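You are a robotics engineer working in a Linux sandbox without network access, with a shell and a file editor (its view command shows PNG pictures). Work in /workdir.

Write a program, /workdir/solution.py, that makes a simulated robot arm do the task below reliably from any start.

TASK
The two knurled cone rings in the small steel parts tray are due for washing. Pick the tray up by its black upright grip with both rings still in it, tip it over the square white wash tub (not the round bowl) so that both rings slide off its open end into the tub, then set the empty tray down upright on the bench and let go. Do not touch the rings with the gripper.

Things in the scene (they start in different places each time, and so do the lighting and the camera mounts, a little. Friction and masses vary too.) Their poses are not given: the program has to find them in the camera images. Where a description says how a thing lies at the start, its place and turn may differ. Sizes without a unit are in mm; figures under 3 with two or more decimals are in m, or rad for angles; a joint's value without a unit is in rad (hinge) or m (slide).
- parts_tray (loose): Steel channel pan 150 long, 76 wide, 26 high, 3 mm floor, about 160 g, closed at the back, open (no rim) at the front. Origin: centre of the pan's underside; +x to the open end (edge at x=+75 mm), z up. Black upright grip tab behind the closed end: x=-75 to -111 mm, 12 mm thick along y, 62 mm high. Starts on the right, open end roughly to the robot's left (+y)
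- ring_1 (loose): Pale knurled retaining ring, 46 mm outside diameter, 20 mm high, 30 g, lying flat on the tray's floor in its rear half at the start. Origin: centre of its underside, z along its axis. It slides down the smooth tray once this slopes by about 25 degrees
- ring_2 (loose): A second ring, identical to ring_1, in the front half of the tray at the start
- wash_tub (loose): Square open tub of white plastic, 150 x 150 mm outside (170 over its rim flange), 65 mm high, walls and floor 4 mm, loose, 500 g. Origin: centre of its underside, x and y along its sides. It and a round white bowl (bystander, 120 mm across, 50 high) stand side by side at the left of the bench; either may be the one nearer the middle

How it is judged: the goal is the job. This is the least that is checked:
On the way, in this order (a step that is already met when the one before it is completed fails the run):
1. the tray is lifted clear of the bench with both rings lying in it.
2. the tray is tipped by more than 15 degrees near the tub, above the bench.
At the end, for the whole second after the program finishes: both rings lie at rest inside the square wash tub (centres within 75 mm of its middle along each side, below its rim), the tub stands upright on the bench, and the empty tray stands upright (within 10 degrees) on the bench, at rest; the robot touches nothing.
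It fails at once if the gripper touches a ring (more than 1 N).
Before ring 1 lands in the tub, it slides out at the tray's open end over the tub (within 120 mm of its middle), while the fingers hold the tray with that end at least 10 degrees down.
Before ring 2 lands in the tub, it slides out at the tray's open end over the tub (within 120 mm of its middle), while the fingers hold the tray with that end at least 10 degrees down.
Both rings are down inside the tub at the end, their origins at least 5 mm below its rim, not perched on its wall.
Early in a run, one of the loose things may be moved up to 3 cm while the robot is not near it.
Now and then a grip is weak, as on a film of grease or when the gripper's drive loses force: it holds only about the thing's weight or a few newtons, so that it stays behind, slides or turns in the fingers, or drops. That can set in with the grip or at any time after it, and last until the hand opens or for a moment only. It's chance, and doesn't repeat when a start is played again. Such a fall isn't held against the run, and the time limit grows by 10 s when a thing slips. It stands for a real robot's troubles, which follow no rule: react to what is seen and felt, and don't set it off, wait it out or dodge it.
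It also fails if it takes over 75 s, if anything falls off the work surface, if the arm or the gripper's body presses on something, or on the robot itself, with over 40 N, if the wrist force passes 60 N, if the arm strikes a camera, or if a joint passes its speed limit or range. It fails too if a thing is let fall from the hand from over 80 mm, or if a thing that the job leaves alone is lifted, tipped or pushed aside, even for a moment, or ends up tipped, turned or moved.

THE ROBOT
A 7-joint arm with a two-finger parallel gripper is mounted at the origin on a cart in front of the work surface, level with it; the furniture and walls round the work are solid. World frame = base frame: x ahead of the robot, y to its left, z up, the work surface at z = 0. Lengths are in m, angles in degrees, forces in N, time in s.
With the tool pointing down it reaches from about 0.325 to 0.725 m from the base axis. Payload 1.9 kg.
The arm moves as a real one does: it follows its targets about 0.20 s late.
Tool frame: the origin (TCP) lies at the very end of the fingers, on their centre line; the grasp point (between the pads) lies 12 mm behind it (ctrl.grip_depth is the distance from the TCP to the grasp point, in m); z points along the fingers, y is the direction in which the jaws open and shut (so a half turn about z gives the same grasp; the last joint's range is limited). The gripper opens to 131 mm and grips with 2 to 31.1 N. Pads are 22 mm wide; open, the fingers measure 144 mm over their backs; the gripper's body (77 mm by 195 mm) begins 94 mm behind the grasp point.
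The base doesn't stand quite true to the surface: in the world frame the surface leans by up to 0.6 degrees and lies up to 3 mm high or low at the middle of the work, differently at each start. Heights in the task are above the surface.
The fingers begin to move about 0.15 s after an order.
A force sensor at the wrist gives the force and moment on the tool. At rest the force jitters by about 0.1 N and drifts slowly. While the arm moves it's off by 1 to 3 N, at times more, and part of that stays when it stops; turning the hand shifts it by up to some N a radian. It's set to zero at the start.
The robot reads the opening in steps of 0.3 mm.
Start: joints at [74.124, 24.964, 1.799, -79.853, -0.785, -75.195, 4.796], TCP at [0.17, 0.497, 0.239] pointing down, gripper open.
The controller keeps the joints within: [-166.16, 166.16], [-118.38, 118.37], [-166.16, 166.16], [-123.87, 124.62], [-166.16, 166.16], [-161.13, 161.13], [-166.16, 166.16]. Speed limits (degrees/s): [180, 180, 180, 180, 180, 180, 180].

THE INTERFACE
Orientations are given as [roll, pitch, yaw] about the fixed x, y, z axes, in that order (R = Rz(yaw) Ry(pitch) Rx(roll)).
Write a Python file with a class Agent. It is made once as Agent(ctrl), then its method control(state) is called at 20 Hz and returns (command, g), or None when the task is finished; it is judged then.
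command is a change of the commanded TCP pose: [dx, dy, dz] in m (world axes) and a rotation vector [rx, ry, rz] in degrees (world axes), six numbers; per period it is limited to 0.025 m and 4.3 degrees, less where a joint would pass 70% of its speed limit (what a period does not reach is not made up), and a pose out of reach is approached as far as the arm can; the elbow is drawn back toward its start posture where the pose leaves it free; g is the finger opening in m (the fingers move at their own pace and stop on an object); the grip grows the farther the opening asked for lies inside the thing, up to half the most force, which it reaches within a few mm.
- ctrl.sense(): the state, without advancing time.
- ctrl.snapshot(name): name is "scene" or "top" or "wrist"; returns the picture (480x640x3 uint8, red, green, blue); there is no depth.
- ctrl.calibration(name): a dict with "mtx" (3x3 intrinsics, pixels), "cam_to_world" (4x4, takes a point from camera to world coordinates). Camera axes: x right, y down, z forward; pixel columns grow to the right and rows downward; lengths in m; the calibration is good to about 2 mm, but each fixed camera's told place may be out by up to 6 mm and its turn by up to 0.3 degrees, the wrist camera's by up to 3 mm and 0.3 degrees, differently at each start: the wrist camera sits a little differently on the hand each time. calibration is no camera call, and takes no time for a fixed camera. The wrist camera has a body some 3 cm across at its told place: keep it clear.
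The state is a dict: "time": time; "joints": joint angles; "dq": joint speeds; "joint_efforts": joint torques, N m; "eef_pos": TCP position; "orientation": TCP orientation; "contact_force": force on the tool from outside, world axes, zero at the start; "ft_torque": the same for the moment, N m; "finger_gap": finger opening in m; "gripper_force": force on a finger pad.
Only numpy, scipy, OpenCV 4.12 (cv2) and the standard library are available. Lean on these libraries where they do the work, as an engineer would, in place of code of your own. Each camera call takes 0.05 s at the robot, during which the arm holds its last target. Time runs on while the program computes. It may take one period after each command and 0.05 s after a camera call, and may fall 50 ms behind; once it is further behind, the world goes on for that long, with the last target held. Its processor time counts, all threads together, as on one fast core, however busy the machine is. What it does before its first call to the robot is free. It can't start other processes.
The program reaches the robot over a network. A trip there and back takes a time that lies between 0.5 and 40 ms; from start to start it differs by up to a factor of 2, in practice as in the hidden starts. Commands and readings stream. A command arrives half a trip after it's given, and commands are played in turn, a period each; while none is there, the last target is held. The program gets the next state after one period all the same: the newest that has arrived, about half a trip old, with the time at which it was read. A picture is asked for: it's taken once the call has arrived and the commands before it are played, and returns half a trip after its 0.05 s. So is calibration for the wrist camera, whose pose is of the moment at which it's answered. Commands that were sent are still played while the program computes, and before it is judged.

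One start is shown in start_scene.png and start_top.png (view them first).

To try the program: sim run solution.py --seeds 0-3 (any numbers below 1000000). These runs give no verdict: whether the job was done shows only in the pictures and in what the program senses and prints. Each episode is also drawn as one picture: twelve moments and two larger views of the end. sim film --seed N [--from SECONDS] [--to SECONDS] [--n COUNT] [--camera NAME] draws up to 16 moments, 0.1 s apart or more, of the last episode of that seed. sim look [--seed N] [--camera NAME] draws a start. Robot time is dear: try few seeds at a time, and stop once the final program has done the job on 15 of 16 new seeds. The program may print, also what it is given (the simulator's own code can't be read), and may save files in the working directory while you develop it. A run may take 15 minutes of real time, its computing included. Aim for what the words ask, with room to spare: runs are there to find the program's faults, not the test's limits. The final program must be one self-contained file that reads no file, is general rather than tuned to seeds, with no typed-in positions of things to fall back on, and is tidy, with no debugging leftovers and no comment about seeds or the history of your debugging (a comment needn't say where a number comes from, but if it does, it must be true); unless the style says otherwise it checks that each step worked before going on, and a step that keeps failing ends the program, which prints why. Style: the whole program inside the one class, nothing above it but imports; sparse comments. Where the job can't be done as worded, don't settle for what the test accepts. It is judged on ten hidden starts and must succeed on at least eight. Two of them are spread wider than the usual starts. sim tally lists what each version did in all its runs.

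View /workdir/start_scene.png

View /workdir/start_top.png

```bash
cd /workdir; ls -la; sim --help; sim run --help; sim look --help; sim film --help; nproc; python3 -c "import cv2,scipy,numpy;print(cv2.__version__,scipy.__version__,numpy.__version__)"
```

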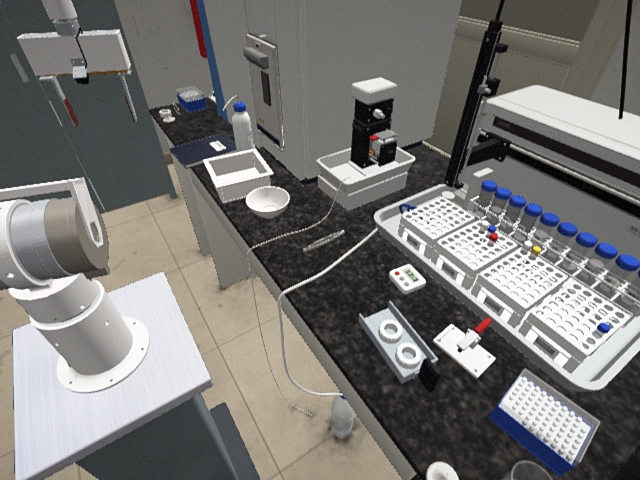

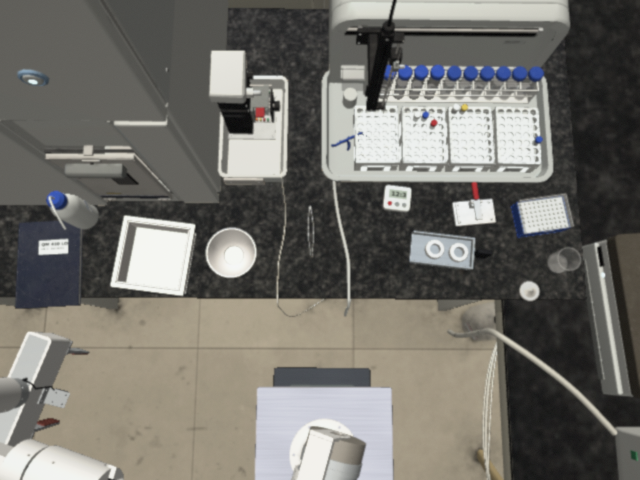

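```text
total 956
drwxr-xr-x  3 agent agent   4096 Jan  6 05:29 .
drwxr-xr-x 23 root  root    4096 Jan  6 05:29 ..
drwxr-xr-x  2 agent agent   4096 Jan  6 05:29 pics
-rw-r--r--  1 agent agent 580562 Jan  1  1970 start_scene.png
-rw-r--r--  1 agent agent 380964 Jan  1  1970 start_top.png
usage: sim [-h] {run,look,film,tally} ...

positional arguments:
  {run,look,film,tally}

options:
  -h, --help            show this help message and exit
usage: sim run [-h] [--seeds SEEDS] [--film] program

positional arguments:
  program

options:
  -h, --help     show this help message and exit
  --seeds SEEDS
  --film
usage: sim look [-h] [--seed SEED] [--camera CAMERA]

options:
  -h, --help       show this help message and exit
  --seed SEED
  --camera CAMERA
usage: sim film [-h] [--seed SEED] [--from START] [--to STOP] [--n N]
                [--camera CAMERA]

options:
  -h, --help       show this help message and exit
  --seed SEED
  --from START
  --to STOP
  --n N
  --camera CAMERA
4
4.12.0 1.16.1 2.3.5
```

```bash
cd /workdir; mkdir -p d; cat > grab.py <<'E'
import numpy as np, cv2, pickle, os, time
class Agent:
    def __init__(s, ctrl):
        s.c=ctrl
    def control(s, st):
        c=s.c
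        d={n:(c.snapshot(n),c.calibration(n)) for n in ("top","scene","wrist")}
        d['st']=st
        np.set_printoptions(precision=4,suppress=True)
        k=str(int(abs(d['top'][1]['cam_to_world'][0,3])*1e6))
        pickle.dump(d,open(f'/workdir/d/s_{k}.pkl','wb'))
        print(k,st,c.grip_depth,[a for a in dir(c) if a[0]!='_'])
        for n in ("top","scene","wrist"): print(n,d[n][1])
        return None
E
sim run grab.py --seeds 0-1; ls d pics; sim look --seed 2 --camera top
```

```text
seed 0: ran (1.54 s)
  peaks (forces smoothed over 0.04 s; joint_speed as a share of its limit): {'wrist_N': 0.05, 'joint_speed': 0.0}
  printed:
    251282 {'time': 0.0, 'joints': array([ 74.1251,  24.9647,   1.879 , -80.2051,  -0.6782, -75.1969,
             4.796 ]), 'dq': array([-0.0948, -0.0315, -0.1145,  0.0124, -0.0041,  0.0228, -0.0202]), 'joint_efforts': array([ -0.0699, -26.1071,  -1.6777,   8.6932,  -0.6502,  -0.0114,
             0.0528]), 'eef_pos': array([0.1676, 0.4948, 0.2363]), 'orientation': array([-179.8917,    0.3638,   71.2108]), 'contact_force': array([0., 0., 0.]), 'ft_torque': array([-0.0014, -0.0009, -0.002 ]), 'gripper_force': 0.0, 'finger_gap': 0.13132} 0.0115 ['MotionError', 'calibration', 'grip_depth', 'sense', 'snapshot']
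    top {'mtx': array([[557.1261,   0.    , 323.3822],
           [  0.    , 557.1261, 241.3938],
           [  0.    ,   0.    ,   1.    ]]), 'cam_to_world': array([[ 0.0026, -0.9813,  0.1923,  0.2513],
           [-1.    , -0.0019,  0.0036,  0.0233],
           [-0.0031, -0.1923, -0.9813,  1.3308],
           [ 0.    ,  0.    ,  0.    ,  1.    ]])}
    scene {'mtx': array([[355.3206,   0.    , 322.4641],
           [  0.    , 355.3206, 241.9353],
           [  0.    ,   0.    ,   1.    ]]), 'cam_to_world': array([[ 0.8397, -0.3722,  0.3954,  0.1404],
           [-0.5422, -0.5362,  0.6469, -0.5519],
           [-0.0288, -0.7576, -0.6521,  0.5951],
           [ 0.    ,  0.    ,  0.    ,  1.    ]])}
    wrist {'mtx': array([[336.5958,   0.    , 314.1176],
           [  0.    , 336.5958, 234.7545],
           [  0.    ,   0.    ,   1.    ]]), 'cam_to_world': array([[ 0.947 , -0.3067, -0.0959,  0.1971],
           [-0.3213, -0.9071, -0.2721,  0.5743],
           [-0.0035,  0.2884, -0.9575,  0.4147],
           [ 0.    ,  0.    ,  0.    ,  1.    ]])}
seed 1: ran (1.52 s)
  peaks (forces smoothed over 0.04 s; joint_speed as a share of its limit): {'wrist_N': 0.05, 'joint_speed': 0.0}
  printed:
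    261794 {'time': 0.0, 'joints': array([ 74.1317,  24.965 ,   1.8796, -79.8581,  -0.6751, -75.2024,
             4.7955]), 'dq': array([-0.1158,  0.0027, -0.0123,  0.0846, -0.0084,  0.0152,  0.0276]), 'joint_efforts': array([ -0.2568, -25.8439,  -1.6715,   9.8271,  -0.6175,   0.0517,
             0.0519]), 'eef_pos': array([0.1682, 0.4973, 0.2383]), 'orientation': array([-179.8609,    0.0241,   71.213 ]), 'contact_force': array([0., 0., 0.]), 'ft_torque': array([ 0.002 , -0.0046,  0.0014]), 'gripper_force': 0.0, 'finger_gap': 0.13132} 0.0115 ['MotionError', 'calibration', 'grip_depth', 'sense', 'snapshot']
    top {'mtx': array([[557.1261,   0.    , 323.3822],
           [  0.    , 557.1261, 241.3938],
           [  0.    ,   0.    ,   1.    ]]), 'cam_to_world': array([[-0.019 , -0.9869,  0.1602,  0.2618],
           [-0.9998,  0.0181, -0.0072,  0.0208],
           [ 0.0042, -0.1603, -0.9871,  1.3253],
           [ 0.    ,  0.    ,  0.    ,  1.    ]])}
    scene {'mtx': array([[355.3206,   0.    , 322.4641],
           [  0.    , 355.3206, 241.9353],
           [  0.    ,   0.    ,   1.    ]]), 'cam_to_world': array([[ 0.8385, -0.3626,  0.4067,  0.1615],
           [-0.5448, -0.5454,  0.637 , -0.5299],
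           [-0.0092, -0.7557, -0.6549,  0.6011],
           [ 0.    ,  0.    ,  0.    ,  1.    ]])}
    wrist {'mtx': array([[336.5958,   0.    , 314.1176],
           [  0.    , 336.5958, 234.7545],
           [  0.    ,   0.    ,   1.    ]]), 'cam_to_world': array([[ 0.947 , -0.3071, -0.0945,  0.1974],
           [-0.3212, -0.9087, -0.2665,  0.5758],
           [-0.004 ,  0.2827, -0.9592,  0.4173],
           [ 0.    ,  0.    ,  0.    ,  1.    ]])}
2 run
d:
s_251282.pkl
s_261794.pkl

pics:
picture: /workdir/pics/look_1.png
```

```bash
cd /workdir; sed -i 's/^        print(k.*/        print(k)/; /print(n,d/d' grab.py; sim run grab.py --seeds 2-11 | grep -v peaks | tr '\n' ' '; cat > v.py <<'E'
import pickle,glob,cv2,numpy as np,os
fs=sorted(glob.glob('d/s_*.pkl'),key=os.path.getmtime)
ims=[]
for f in fs:
    d=pickle.load(open(f,'rb'))
    im,c=d['top']
    # orthographic z=0
    s=0.002
    ys=np.arange(0.8,-0.7,-s); xs=np.arange(0.8,0.25,-s)
    Y,X=np.meshgrid(ys,xs)
    P=np.stack([X,Y,0*X,1+0*X],-1)@np.linalg.inv(c['cam_to_world']).T
    uv=P[...,:3]@c['mtx'].T; uv=(uv[...,:2]/uv[...,2:]).astype(np.float32)
    o=cv2.remap(im,uv[...,0],uv[...,1],cv2.INTER_CUBIC)
    ims.append(o[...,::-1])
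cv2.imwrite('d/all.png',np.vstack([np.hstack(ims[i:i+2]) for i in range(0,len(ims)-1,2)]))
E
python3 v.py
```

View /workdir/d/all.png

```text
seed 2: ran (1.51 s)   printed:     234722 seed 3: ran (1.52 s)   printed:     239000 seed 4: ran (1.51 s)   printed:     260478 seed 5: ran (1.51 s)   printed:     226353 seed 6: ran (1.5 s)   printed:     243619 seed 7: ran (1.51 s)   printed:     245368 seed 8: ran (1.52 s)   printed:     231019 seed 9: ran (1.54 s)   printed:     232007 seed 10: ran (1.51 s)   printed:     249265 seed 11: ran (1.52 s)   printed:     223221 10 run
```

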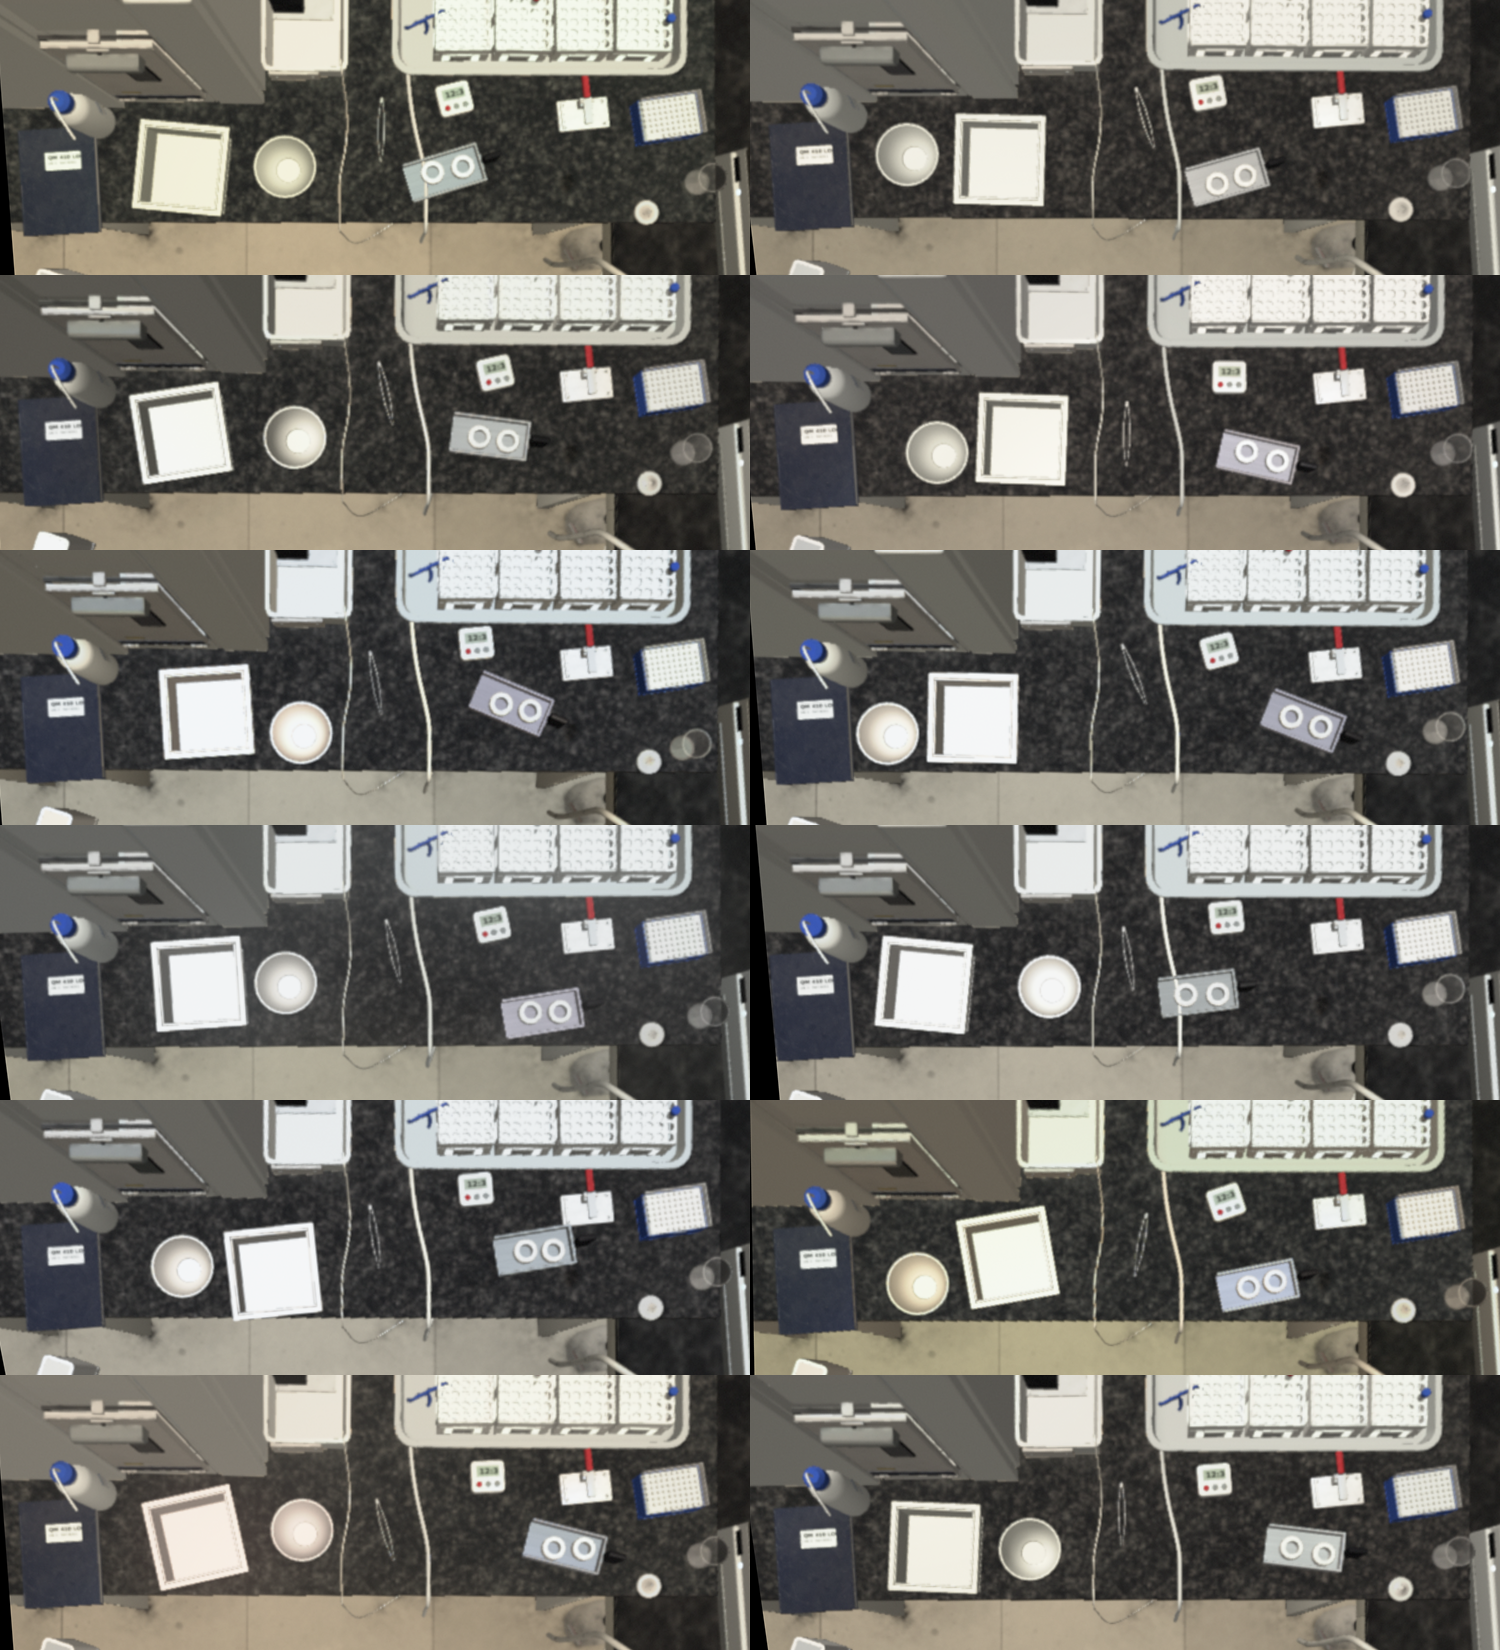

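```bash
cd /workdir; cat > ex1.py <<'E'
import numpy as np, cv2, pickle
from scipy.spatial.transform import Rotation as Rot
class Agent:
    def __init__(s, ctrl):
        s.c=ctrl; s.gen=s.run(); s.p=None; s.g=0.06; s.log=[]; s.pics=[]
    def control(s, st):
        s.st=st; s.log.append(st)
        if s.p is None:
            s.p=st['eef_pos'].copy(); s.R=Rot.from_euler('xyz',st['orientation'],degrees=True)
        r=next(s.gen,None)
        if r is None: pickle.dump((s.log,s.pics),open('/workdir/d/ex1.pkl','wb'))
        return r
    def move(s,p,R,T):
        p0=s.p.copy(); rv=(R*s.R.inv()).as_rotvec(degrees=True); n=int(T*20); u0=0
        for i in range(1,n+1):
            t=i/n; u=t*t*(3-2*t)
            yield np.r_[(p-p0)*(u-u0),rv*(u-u0)],s.g
            u0=u
        s.p=np.array(p); s.R=R
    def wait(s,T):
        for i in range(int(T*20)): yield np.zeros(6),s.g
    def pic(s,tag):
        yield from s.wait(0.5)
        s.pics.append((tag,s.st,{n:(s.c.snapshot(n),s.c.calibration(n)) for n in ('wrist','top','scene')}))
        print(tag,{k:np.round(v,4).tolist() for k,v in s.st.items() if k in('time','joints','eef_pos','orientation','contact_force','ft_torque','finger_gap','gripper_force')})
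    def run(s):
        yaw=np.radians(81)
        o=lambda t,y=81:Rot.from_euler('xyz',[180,t,y],degrees=True)
        c=np.array([0.477,-0.18,0]); ex=np.array([np.cos(yaw),np.sin(yaw),0]); z=np.array([0,0,1.])
        yield from s.move(np.array([0.42,0.3,0.22]),o(0),2)
        yield from s.pic('tub')
        yield from s.move(c-0.09*ex+0.12*z,o(0),3)
        yield from s.pic('hi')
        yield from s.move(c-0.06*ex+0.085*z,o(0),1)
        yield from s.pic('mid')
        yield from s.move(c-0.09*ex+0.085*z,o(-15),1)
        s.g=0.0
        yield from s.wait(1)
        yield from s.pic('closed')
E
sim run ex1.py --seeds 2; python3 -c "
import pickle,cv2,numpy as np
l,p=pickle.load(open('d/ex1.pkl','rb'))
im=[q[2]['wrist'][0] for q in p]+[p[1][2]['scene'][0],p[3][2]['scene'][0]]
cv2.imwrite('d/a.png',np.vstack([np.hstack(im[i:i+2]) for i in (0,2,4)])[...,::-1])"
```

View /workdir/d/a.png

```text
seed 2: ran (12.12 s)
  peaks (forces smoothed over 0.04 s; joint_speed as a share of its limit): {'wrist_N': 0.38, 'joint_speed': 0.22}
  printed:
    tub {'time': 2.4917, 'joints': [41.0817, 25.3773, -1.9626, -82.6822, 0.8046, -71.8395, -41.9377], 'eef_pos': [0.421, 0.3, 0.2202], 'orientation': [179.8659, -0.0356, 80.9969], 'contact_force': [-0.1964, 0.0659, 0.0436], 'ft_torque': [-0.0043, 0.0056, 0.0026], 'gripper_force': 0.0, 'finger_gap': 0.0599}
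    hi {'time': 6.2, 'joints': [-22.9163, 34.1824, -4.8216, -86.511, 3.2229, -59.3367, -109.5497], 'eef_pos': [0.4645, -0.269, 0.1199], 'orientation': [179.8811, -0.0301, 81.0017], 'contact_force': [0.3426, 0.2506, -0.0979], 'ft_torque': [-0.006, -0.0022, 0.0006], 'gripper_force': 0.0, 'finger_gap': 0.0599}
    mid {'time': 7.9083, 'joints': [-21.0563, 35.1396, -2.8081, -91.2405, 2.0647, -53.5792, -105.5649], 'eef_pos': [0.4689, -0.2394, 0.0849], 'orientation': [179.9007, -0.0215, 80.9881], 'contact_force': [-0.2712, -0.1963, -0.015], 'ft_torque': [-0.0081, 0.0094, 0.0002], 'gripper_force': 0.0, 'finger_gap': 0.0599}
    closed {'time': 10.6167, 'joints': [-39.0953, 39.0441, 7.1749, -82.7663, 10.1839, -64.8946, -119.0594], 'eef_pos': [0.4642, -0.2693, 0.0852], 'orientation': [179.8812, -15.0249, 80.9517], 'contact_force': [0.005, -0.2814, -0.099], 'ft_torque': [-0.1456, 0.0286, -0.0035], 'gripper_force': 0.0, 'finger_gap': 0.0006}
seed 2 drawn, picture: /workdir/pics/film_13_2.png
1 run
```

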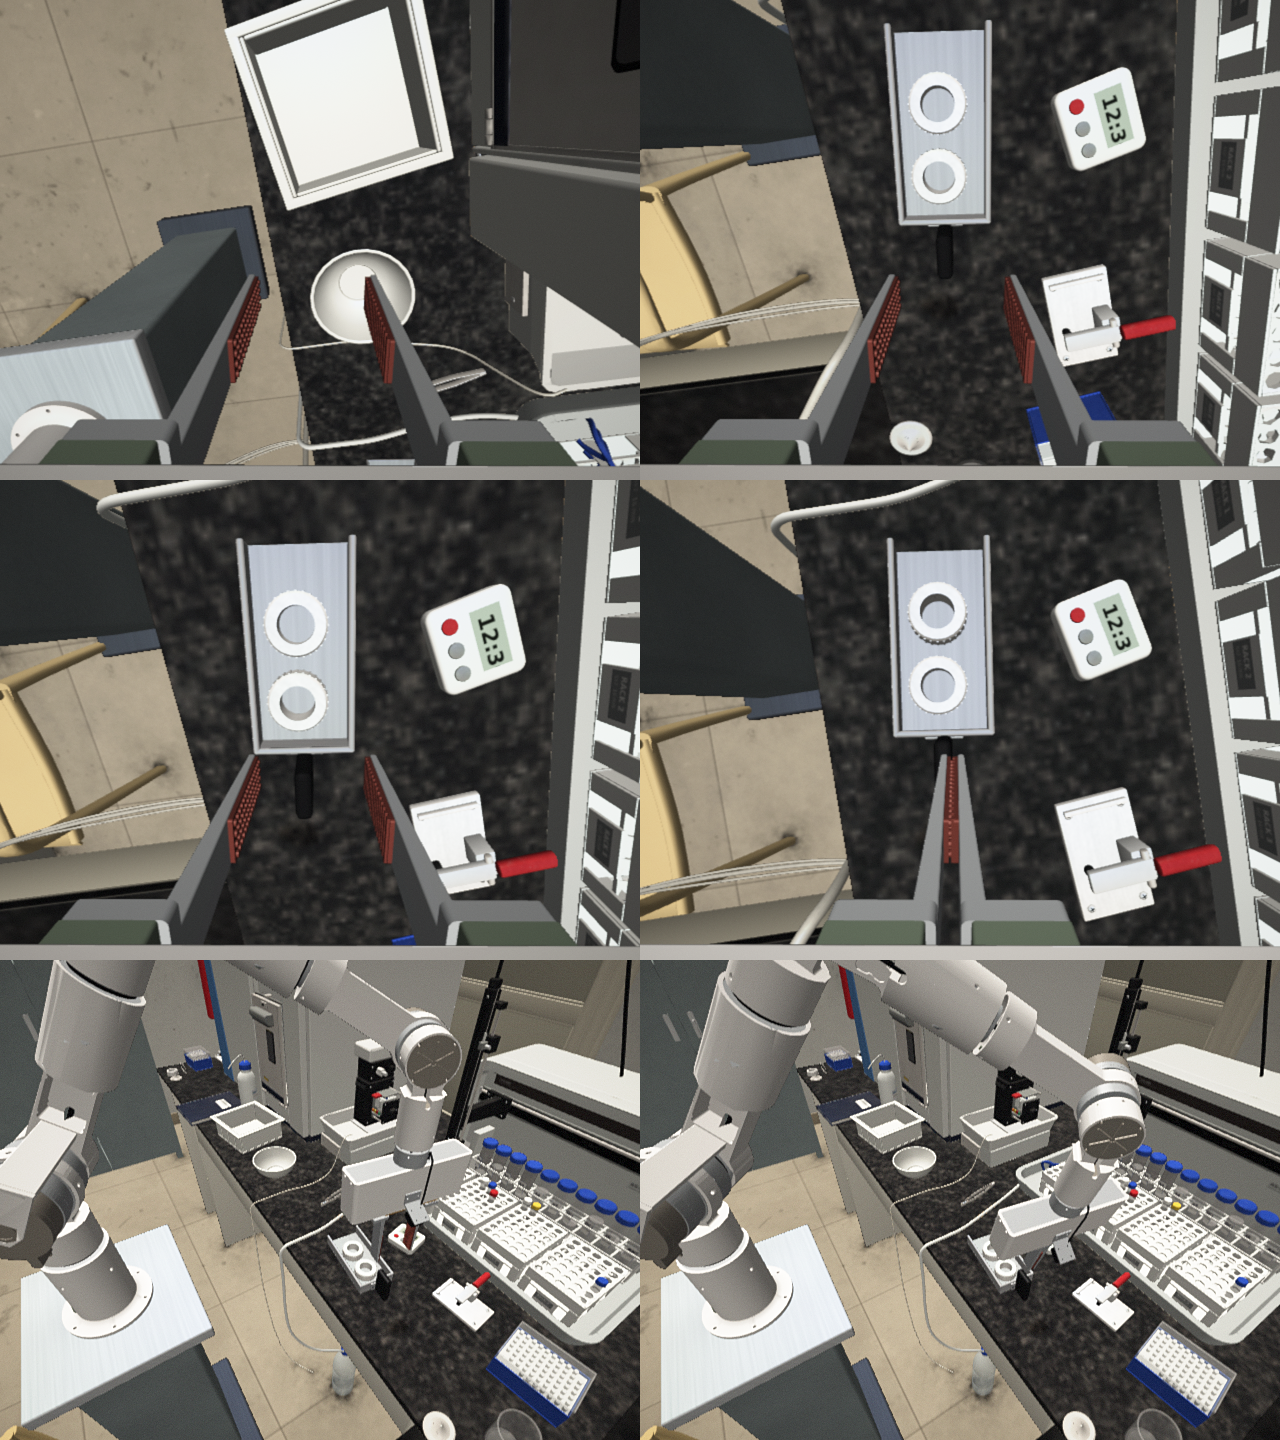

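```bash
cd /workdir; cat > v2.py <<'E'
import pickle,cv2,numpy as np
l,p=pickle.load(open('d/ex1.pkl','rb'))
def proj(c,P):
    q=(np.c_[P,np.ones(len(P))]@np.linalg.inv(c['cam_to_world']).T)[:,:3]@c['mtx'].T; return q[:,:2]/q[:,2:]
d=pickle.load(open('d/s_234722.pkl','rb'))
a=cv2.resize(d['scene'][0][20:340,130:450],None,fx=3,fy=3,interpolation=cv2.INTER_CUBIC)
b=cv2.resize(d['top'][0][0:320,0:320+100],None,fx=3,fy=3,interpolation=cv2.INTER_CUBIC)
cv2.imwrite('d/a.png',np.hstack([a,b])[...,::-1])
w=p[2][2]['wrist'][0]
cv2.imwrite('d/b.png',cv2.resize(w[40:360,200:400],None,fx=4,fy=4,interpolation=cv2.INTER_CUBIC)[...,::-1])
E
python3 v2.py
```

View /workdir/d/a.png

View /workdir/d/b.png

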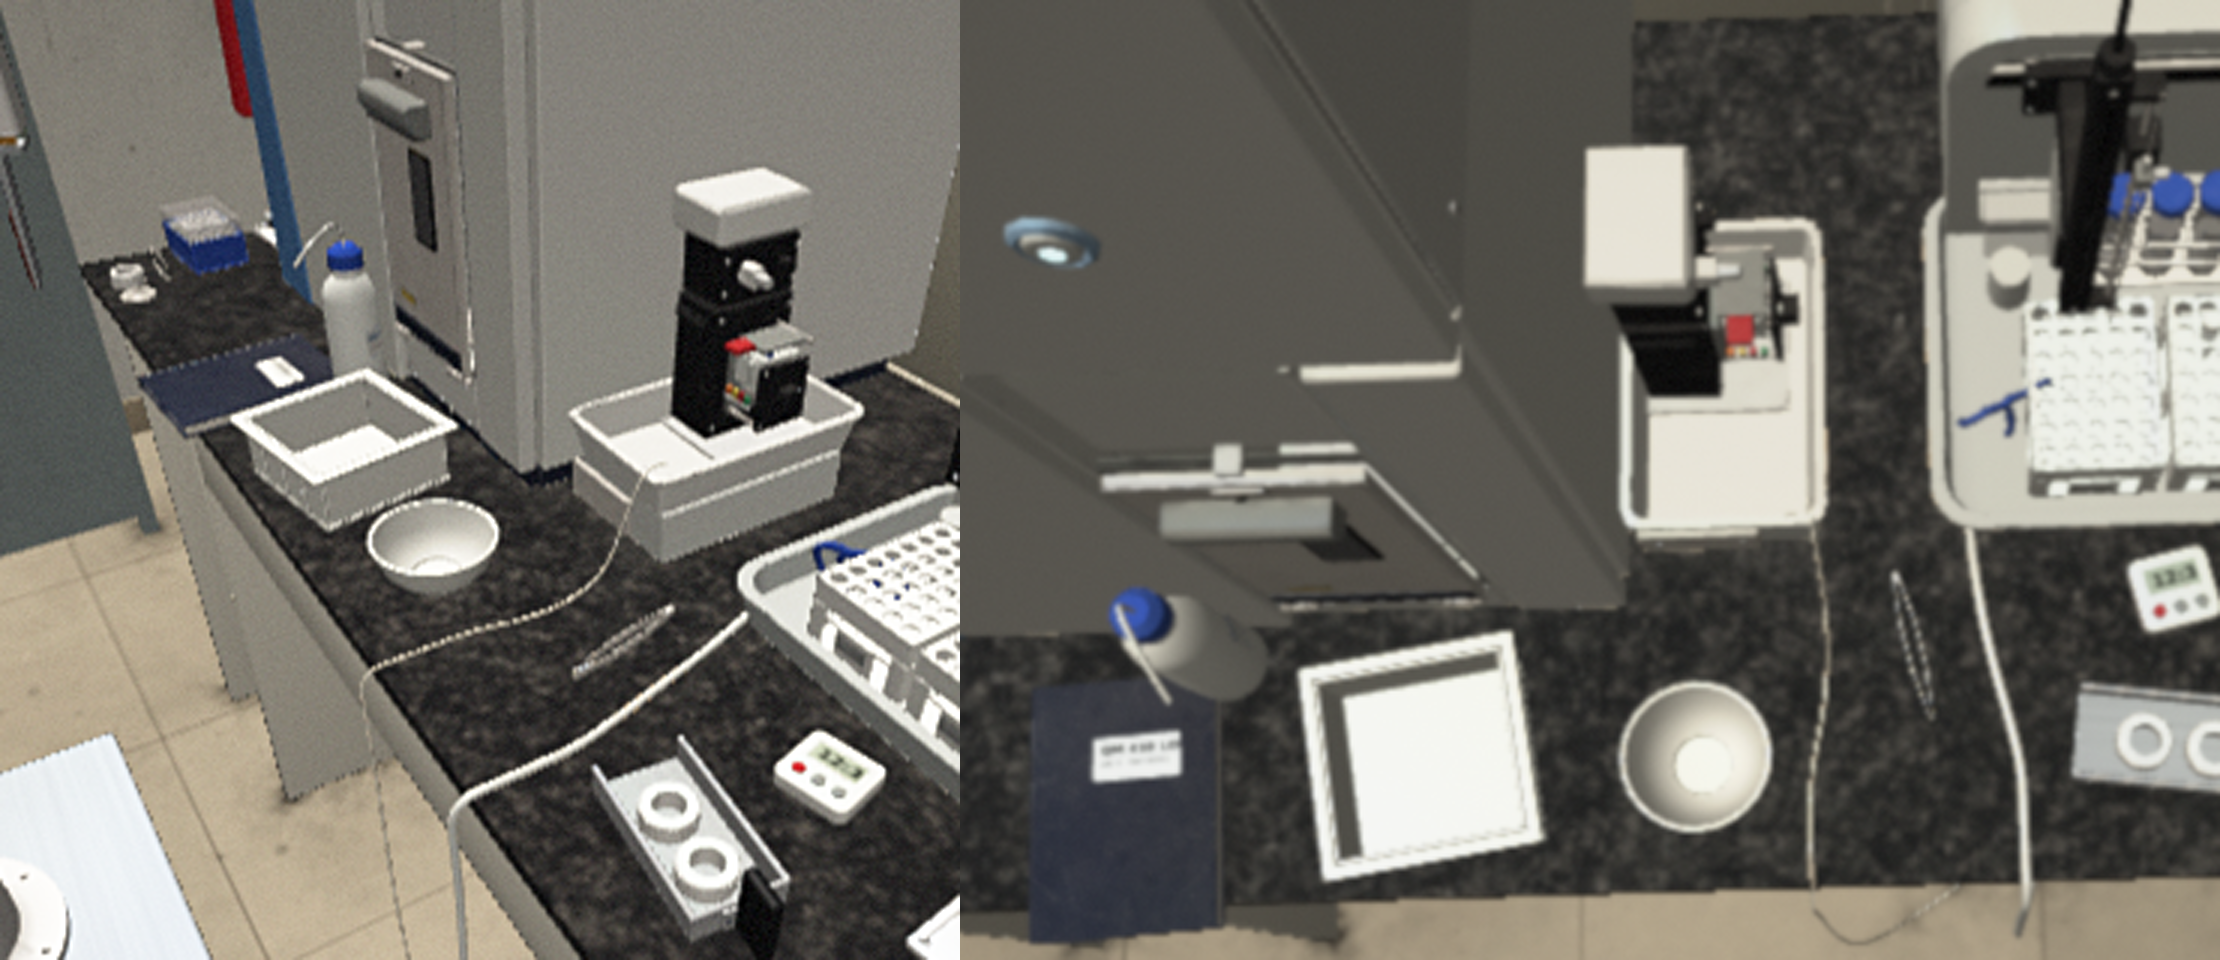

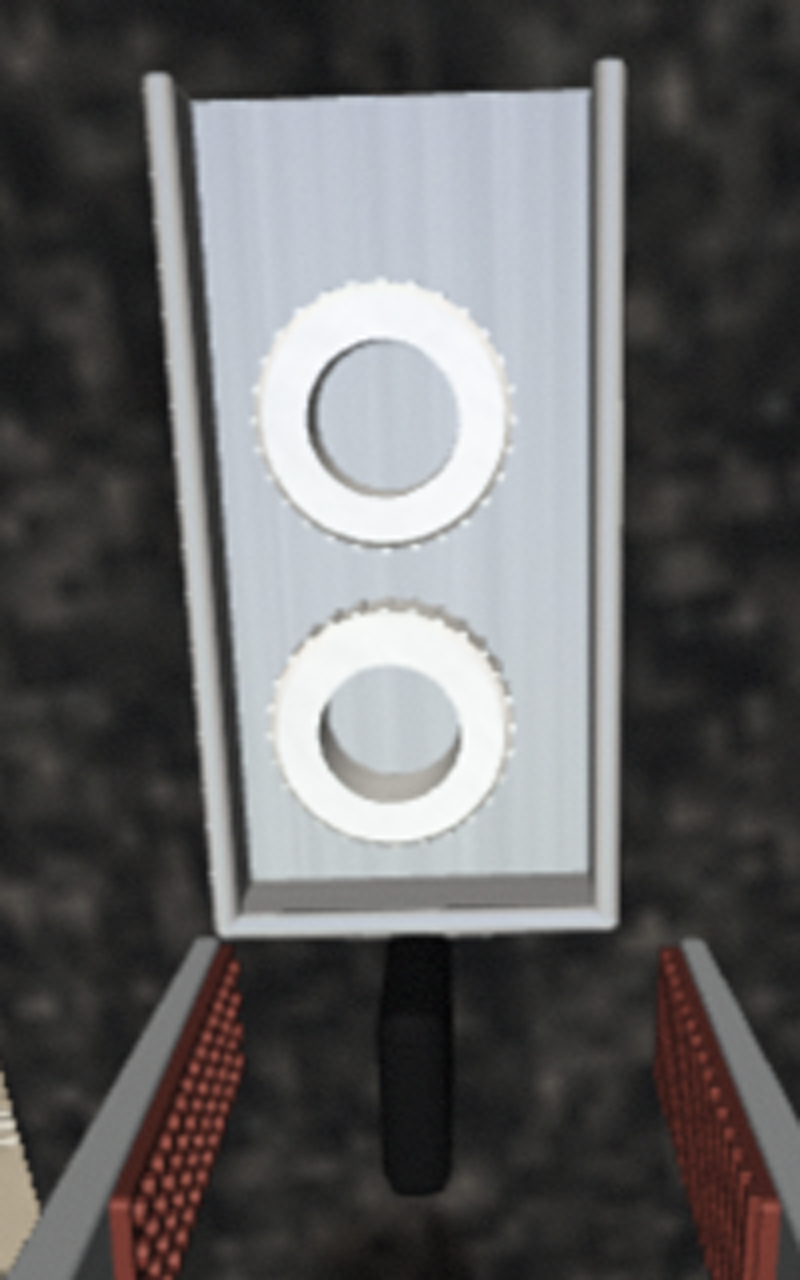

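```bash
cd /workdir; cat > v3.py <<'E'
import pickle,cv2,numpy as np
np.set_printoptions(precision=4,suppress=True)
l,p=pickle.load(open('d/ex1.pkl','rb'))
d=pickle.load(open('d/s_234722.pkl','rb'))
def ray(c,u,v):
    r=c['cam_to_world'][:3,:3]@np.linalg.solve(c['mtx'],[u,v,1]); return c['cam_to_world'][:3,3],r/np.linalg.norm(r)
def tri(*rs):
    A=sum(np.eye(3)-np.outer(r,r) for o,r in rs); b=sum((np.eye(3)-np.outer(r,r))@o for o,r in rs); return np.linalg.solve(A,b)
S=lambda u,v:ray(d['scene'][1],130+u/3-.33,20+v/3-.33); T=lambda u,v:ray(d['top'][1],(u-960)/3-.33,v/3-.33)
for n,a,b in [('handle R',(412,118),(1332,535)),('handle L',(360,92),(1162,535)),('door TR',(445,78),(1365,485)),('cab corner',(530,478),(1622,606)),('bottle',(345,245),(1138,612)),('spout',(298,264),(1168,702)),('timer',(798,767),(2160,611)),('tub',(457,425),(1512,632)),('cable',(460,805),(2027,885)),('cable2',(745,617),(1972,535)),('tweez',(672,608),(1895,573)),('box',(660,487),(1820,520))]:
    print(n,tri(S(*a),T(*b)))
c=p[2][2]['wrist'][1]
def at(u,v,z):
    o,r=ray(c,200+u/4-.375,40+v/4-.375); return o+r*(z-o[2])/r[2]
for n,u,v,z in [('FL',143,75,.026),('FR',626,60,.026),('BL',217,938,.026),('BR',619,928,.026),('fl',192,100,.003),('fr',590,90,.003),('ringL',258,415,.023),('ringR',510,415,.023),('inL',308,415,.023),('inR',459,415,.023),('tabrear',415,1195,.062),('tabfront',415,1015,.062)]:
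    print(n,at(u,v,z))
for q in p:
    st=q[1]
    from scipy.spatial.transform import Rotation as R
    H=np.eye(4);H[:3,:3]=R.from_euler('xyz',st['orientation'],degrees=True).as_matrix();H[:3,3]=st['eef_pos']
    print(np.linalg.inv(H)@q[2]['wrist'][1]['cam_to_world'])
print(np.array([np.r_[s['time'],s['contact_force'],s['ft_torque']] for s in l[::6]]))
E
python3 v3.py
```

```text
handle R [0.5598 0.3858 0.3496]
handle L [0.5606 0.4937 0.35  ]
door TR [0.5791 0.3536 0.3846]
cab corner [0.5955 0.2645 0.0369]
bottle [0.5598 0.5911 0.179 ]
spout [0.4935 0.5647 0.1791]
timer [ 0.5783 -0.1727  0.0144]
tub [0.5636 0.347  0.0691]
cable [ 0.3544 -0.0553 -0.0034]
cable2 [ 0.646  -0.021   0.0284]
tweez [0.6201 0.0446 0.0066]
box [0.6391 0.0992 0.0987]
FL [ 0.4412 -0.1025  0.026 ]
FR [ 0.5175 -0.1123  0.026 ]
BL [ 0.4223 -0.2498  0.026 ]
BR [ 0.4982 -0.2597  0.026 ]
fl [ 0.4447 -0.1024  0.003 ]
fr [ 0.514  -0.1117  0.003 ]
ringL [ 0.4485 -0.1567  0.023 ]
ringR [ 0.4915 -0.1634  0.023 ]
inL [ 0.4571 -0.158   0.023 ]
inR [ 0.4828 -0.1621  0.023 ]
tabrear [ 0.4553 -0.2878  0.062 ]
tabfront [ 0.4609 -0.2543  0.062 ]
[[ 0.0011 -0.9593 -0.2824  0.0837]
 [ 1.      0.0015 -0.0012  0.002 ]
 [ 0.0016 -0.2824  0.9593 -0.179 ]
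 [ 0.      0.      0.      1.    ]]
[[ 0.0007 -0.9593 -0.2824  0.0836]
 [ 1.      0.0012 -0.0014  0.0019]
 [ 0.0017 -0.2824  0.9593 -0.179 ]
 [ 0.      0.      0.      1.    ]]
[[ 0.0007 -0.9593 -0.2822  0.0836]
 [ 1.      0.0012 -0.0017  0.0018]
 [ 0.002  -0.2822  0.9593 -0.1788]
 [ 0.      0.      0.      1.    ]]
[[ 0.0009 -0.9593 -0.2824  0.0837]
 [ 1.      0.0013 -0.0013  0.0018]
 [ 0.0016 -0.2824  0.9593 -0.179 ]
 [ 0.      0.      0.      1.    ]]
[[ 0.      0.      0.      0.      0.0005  0.0026 -0.0014]
 [ 0.2917 -0.5154  0.1686 -0.1863  0.012   0.0207  0.0025]
 [ 0.5917  0.0241  0.316   0.5692  0.0077  0.0159  0.0004]
 [ 0.8917  1.2457 -1.4225  1.2227 -0.001   0.0084 -0.0016]
 [ 1.1917 -1.5472 -1.3943  0.7704  0.0003 -0.0018 -0.0015]
 [ 1.4917  1.5467 -0.6326 -1.1427 -0.0069 -0.0026 -0.0007]
 [ 1.7917 -0.1078 -0.1352 -0.7321 -0.0081 -0.0195 -0.0056]
 [ 2.0917  0.5151 -0.1798 -0.1544 -0.014  -0.0116 -0.002 ]
 [ 2.3917 -0.2411  0.0646  0.0936 -0.0014 -0.0006 -0.0014]
 [ 2.9    -0.4897  0.4984 -0.2838  0.0131  0.0028  0.0036]
 [ 3.2    -0.4903 -0.3704  0.4702  0.0104  0.0068  0.0016]
 [ 3.5    -0.1623  0.49    0.5186  0.0145  0.0057 -0.002 ]
 [ 3.8     0.3338  1.3416  1.6869  0.0064  0.0019  0.0059]
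 [ 4.1     0.2309 -0.6751 -0.1437  0.0042  0.0098 -0.0012]
 [ 4.4    -1.691  -0.2705 -0.6079 -0.0048  0.0108  0.0067]
 [ 4.7     0.0729 -1.065   1.8135 -0.0088  0.0059 -0.0089]
 [ 5.     -1.0755 -0.8776 -3.3648 -0.0113  0.0056  0.0061]
 [ 5.3    -0.2923  0.2979 -1.4342 -0.0196 -0.001  -0.006 ]
 [ 5.6    -0.3137  1.0452  0.4891 -0.0254  0.008   0.    ]
 [ 5.9     0.1607 -0.4701  0.179  -0.0141  0.0038  0.0021]
 [ 6.2     0.3426  0.2506 -0.0979 -0.006  -0.0022  0.0006]
 [ 6.7083  0.8724  0.0368 -0.4994  0.0003  0.0039 -0.0037]
 [ 7.0083  0.6022 -0.1797  0.1702 -0.0038  0.0033 -0.0088]
 [ 7.3083  0.0548 -0.1912  0.3869  0.001   0.0028  0.0041]
 [ 7.6083  0.288  -0.132   0.5746  0.0004  0.0017 -0.0026]
 [ 7.9083 -0.2712 -0.1963 -0.015  -0.0081  0.0094  0.0002]
 [ 8.4167  0.4931 -0.2089 -0.1038  0.0155  0.01    0.0014]
 [ 8.7167  0.624  -0.0609 -1.0842 -0.0447  0.0138  0.0007]
 [ 9.0167 -0.8452 -0.3267  0.133  -0.116   0.0228 -0.0015]
 [ 9.3167 -0.0559 -0.4227 -0.1541 -0.143   0.0271 -0.0017]
 [ 9.6167 -0.1156 -0.2243 -0.0963 -0.1506  0.0241 -0.0003]
 [ 9.9167 -0.099  -0.3772  0.0318 -0.1433  0.0284 -0.0033]
 [10.2167 -0.0168 -0.1721 -0.0061 -0.1456  0.0292  0.0035]
 [10.5167  0.1303 -0.1925 -0.2916 -0.1465  0.0324 -0.0015]]
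```

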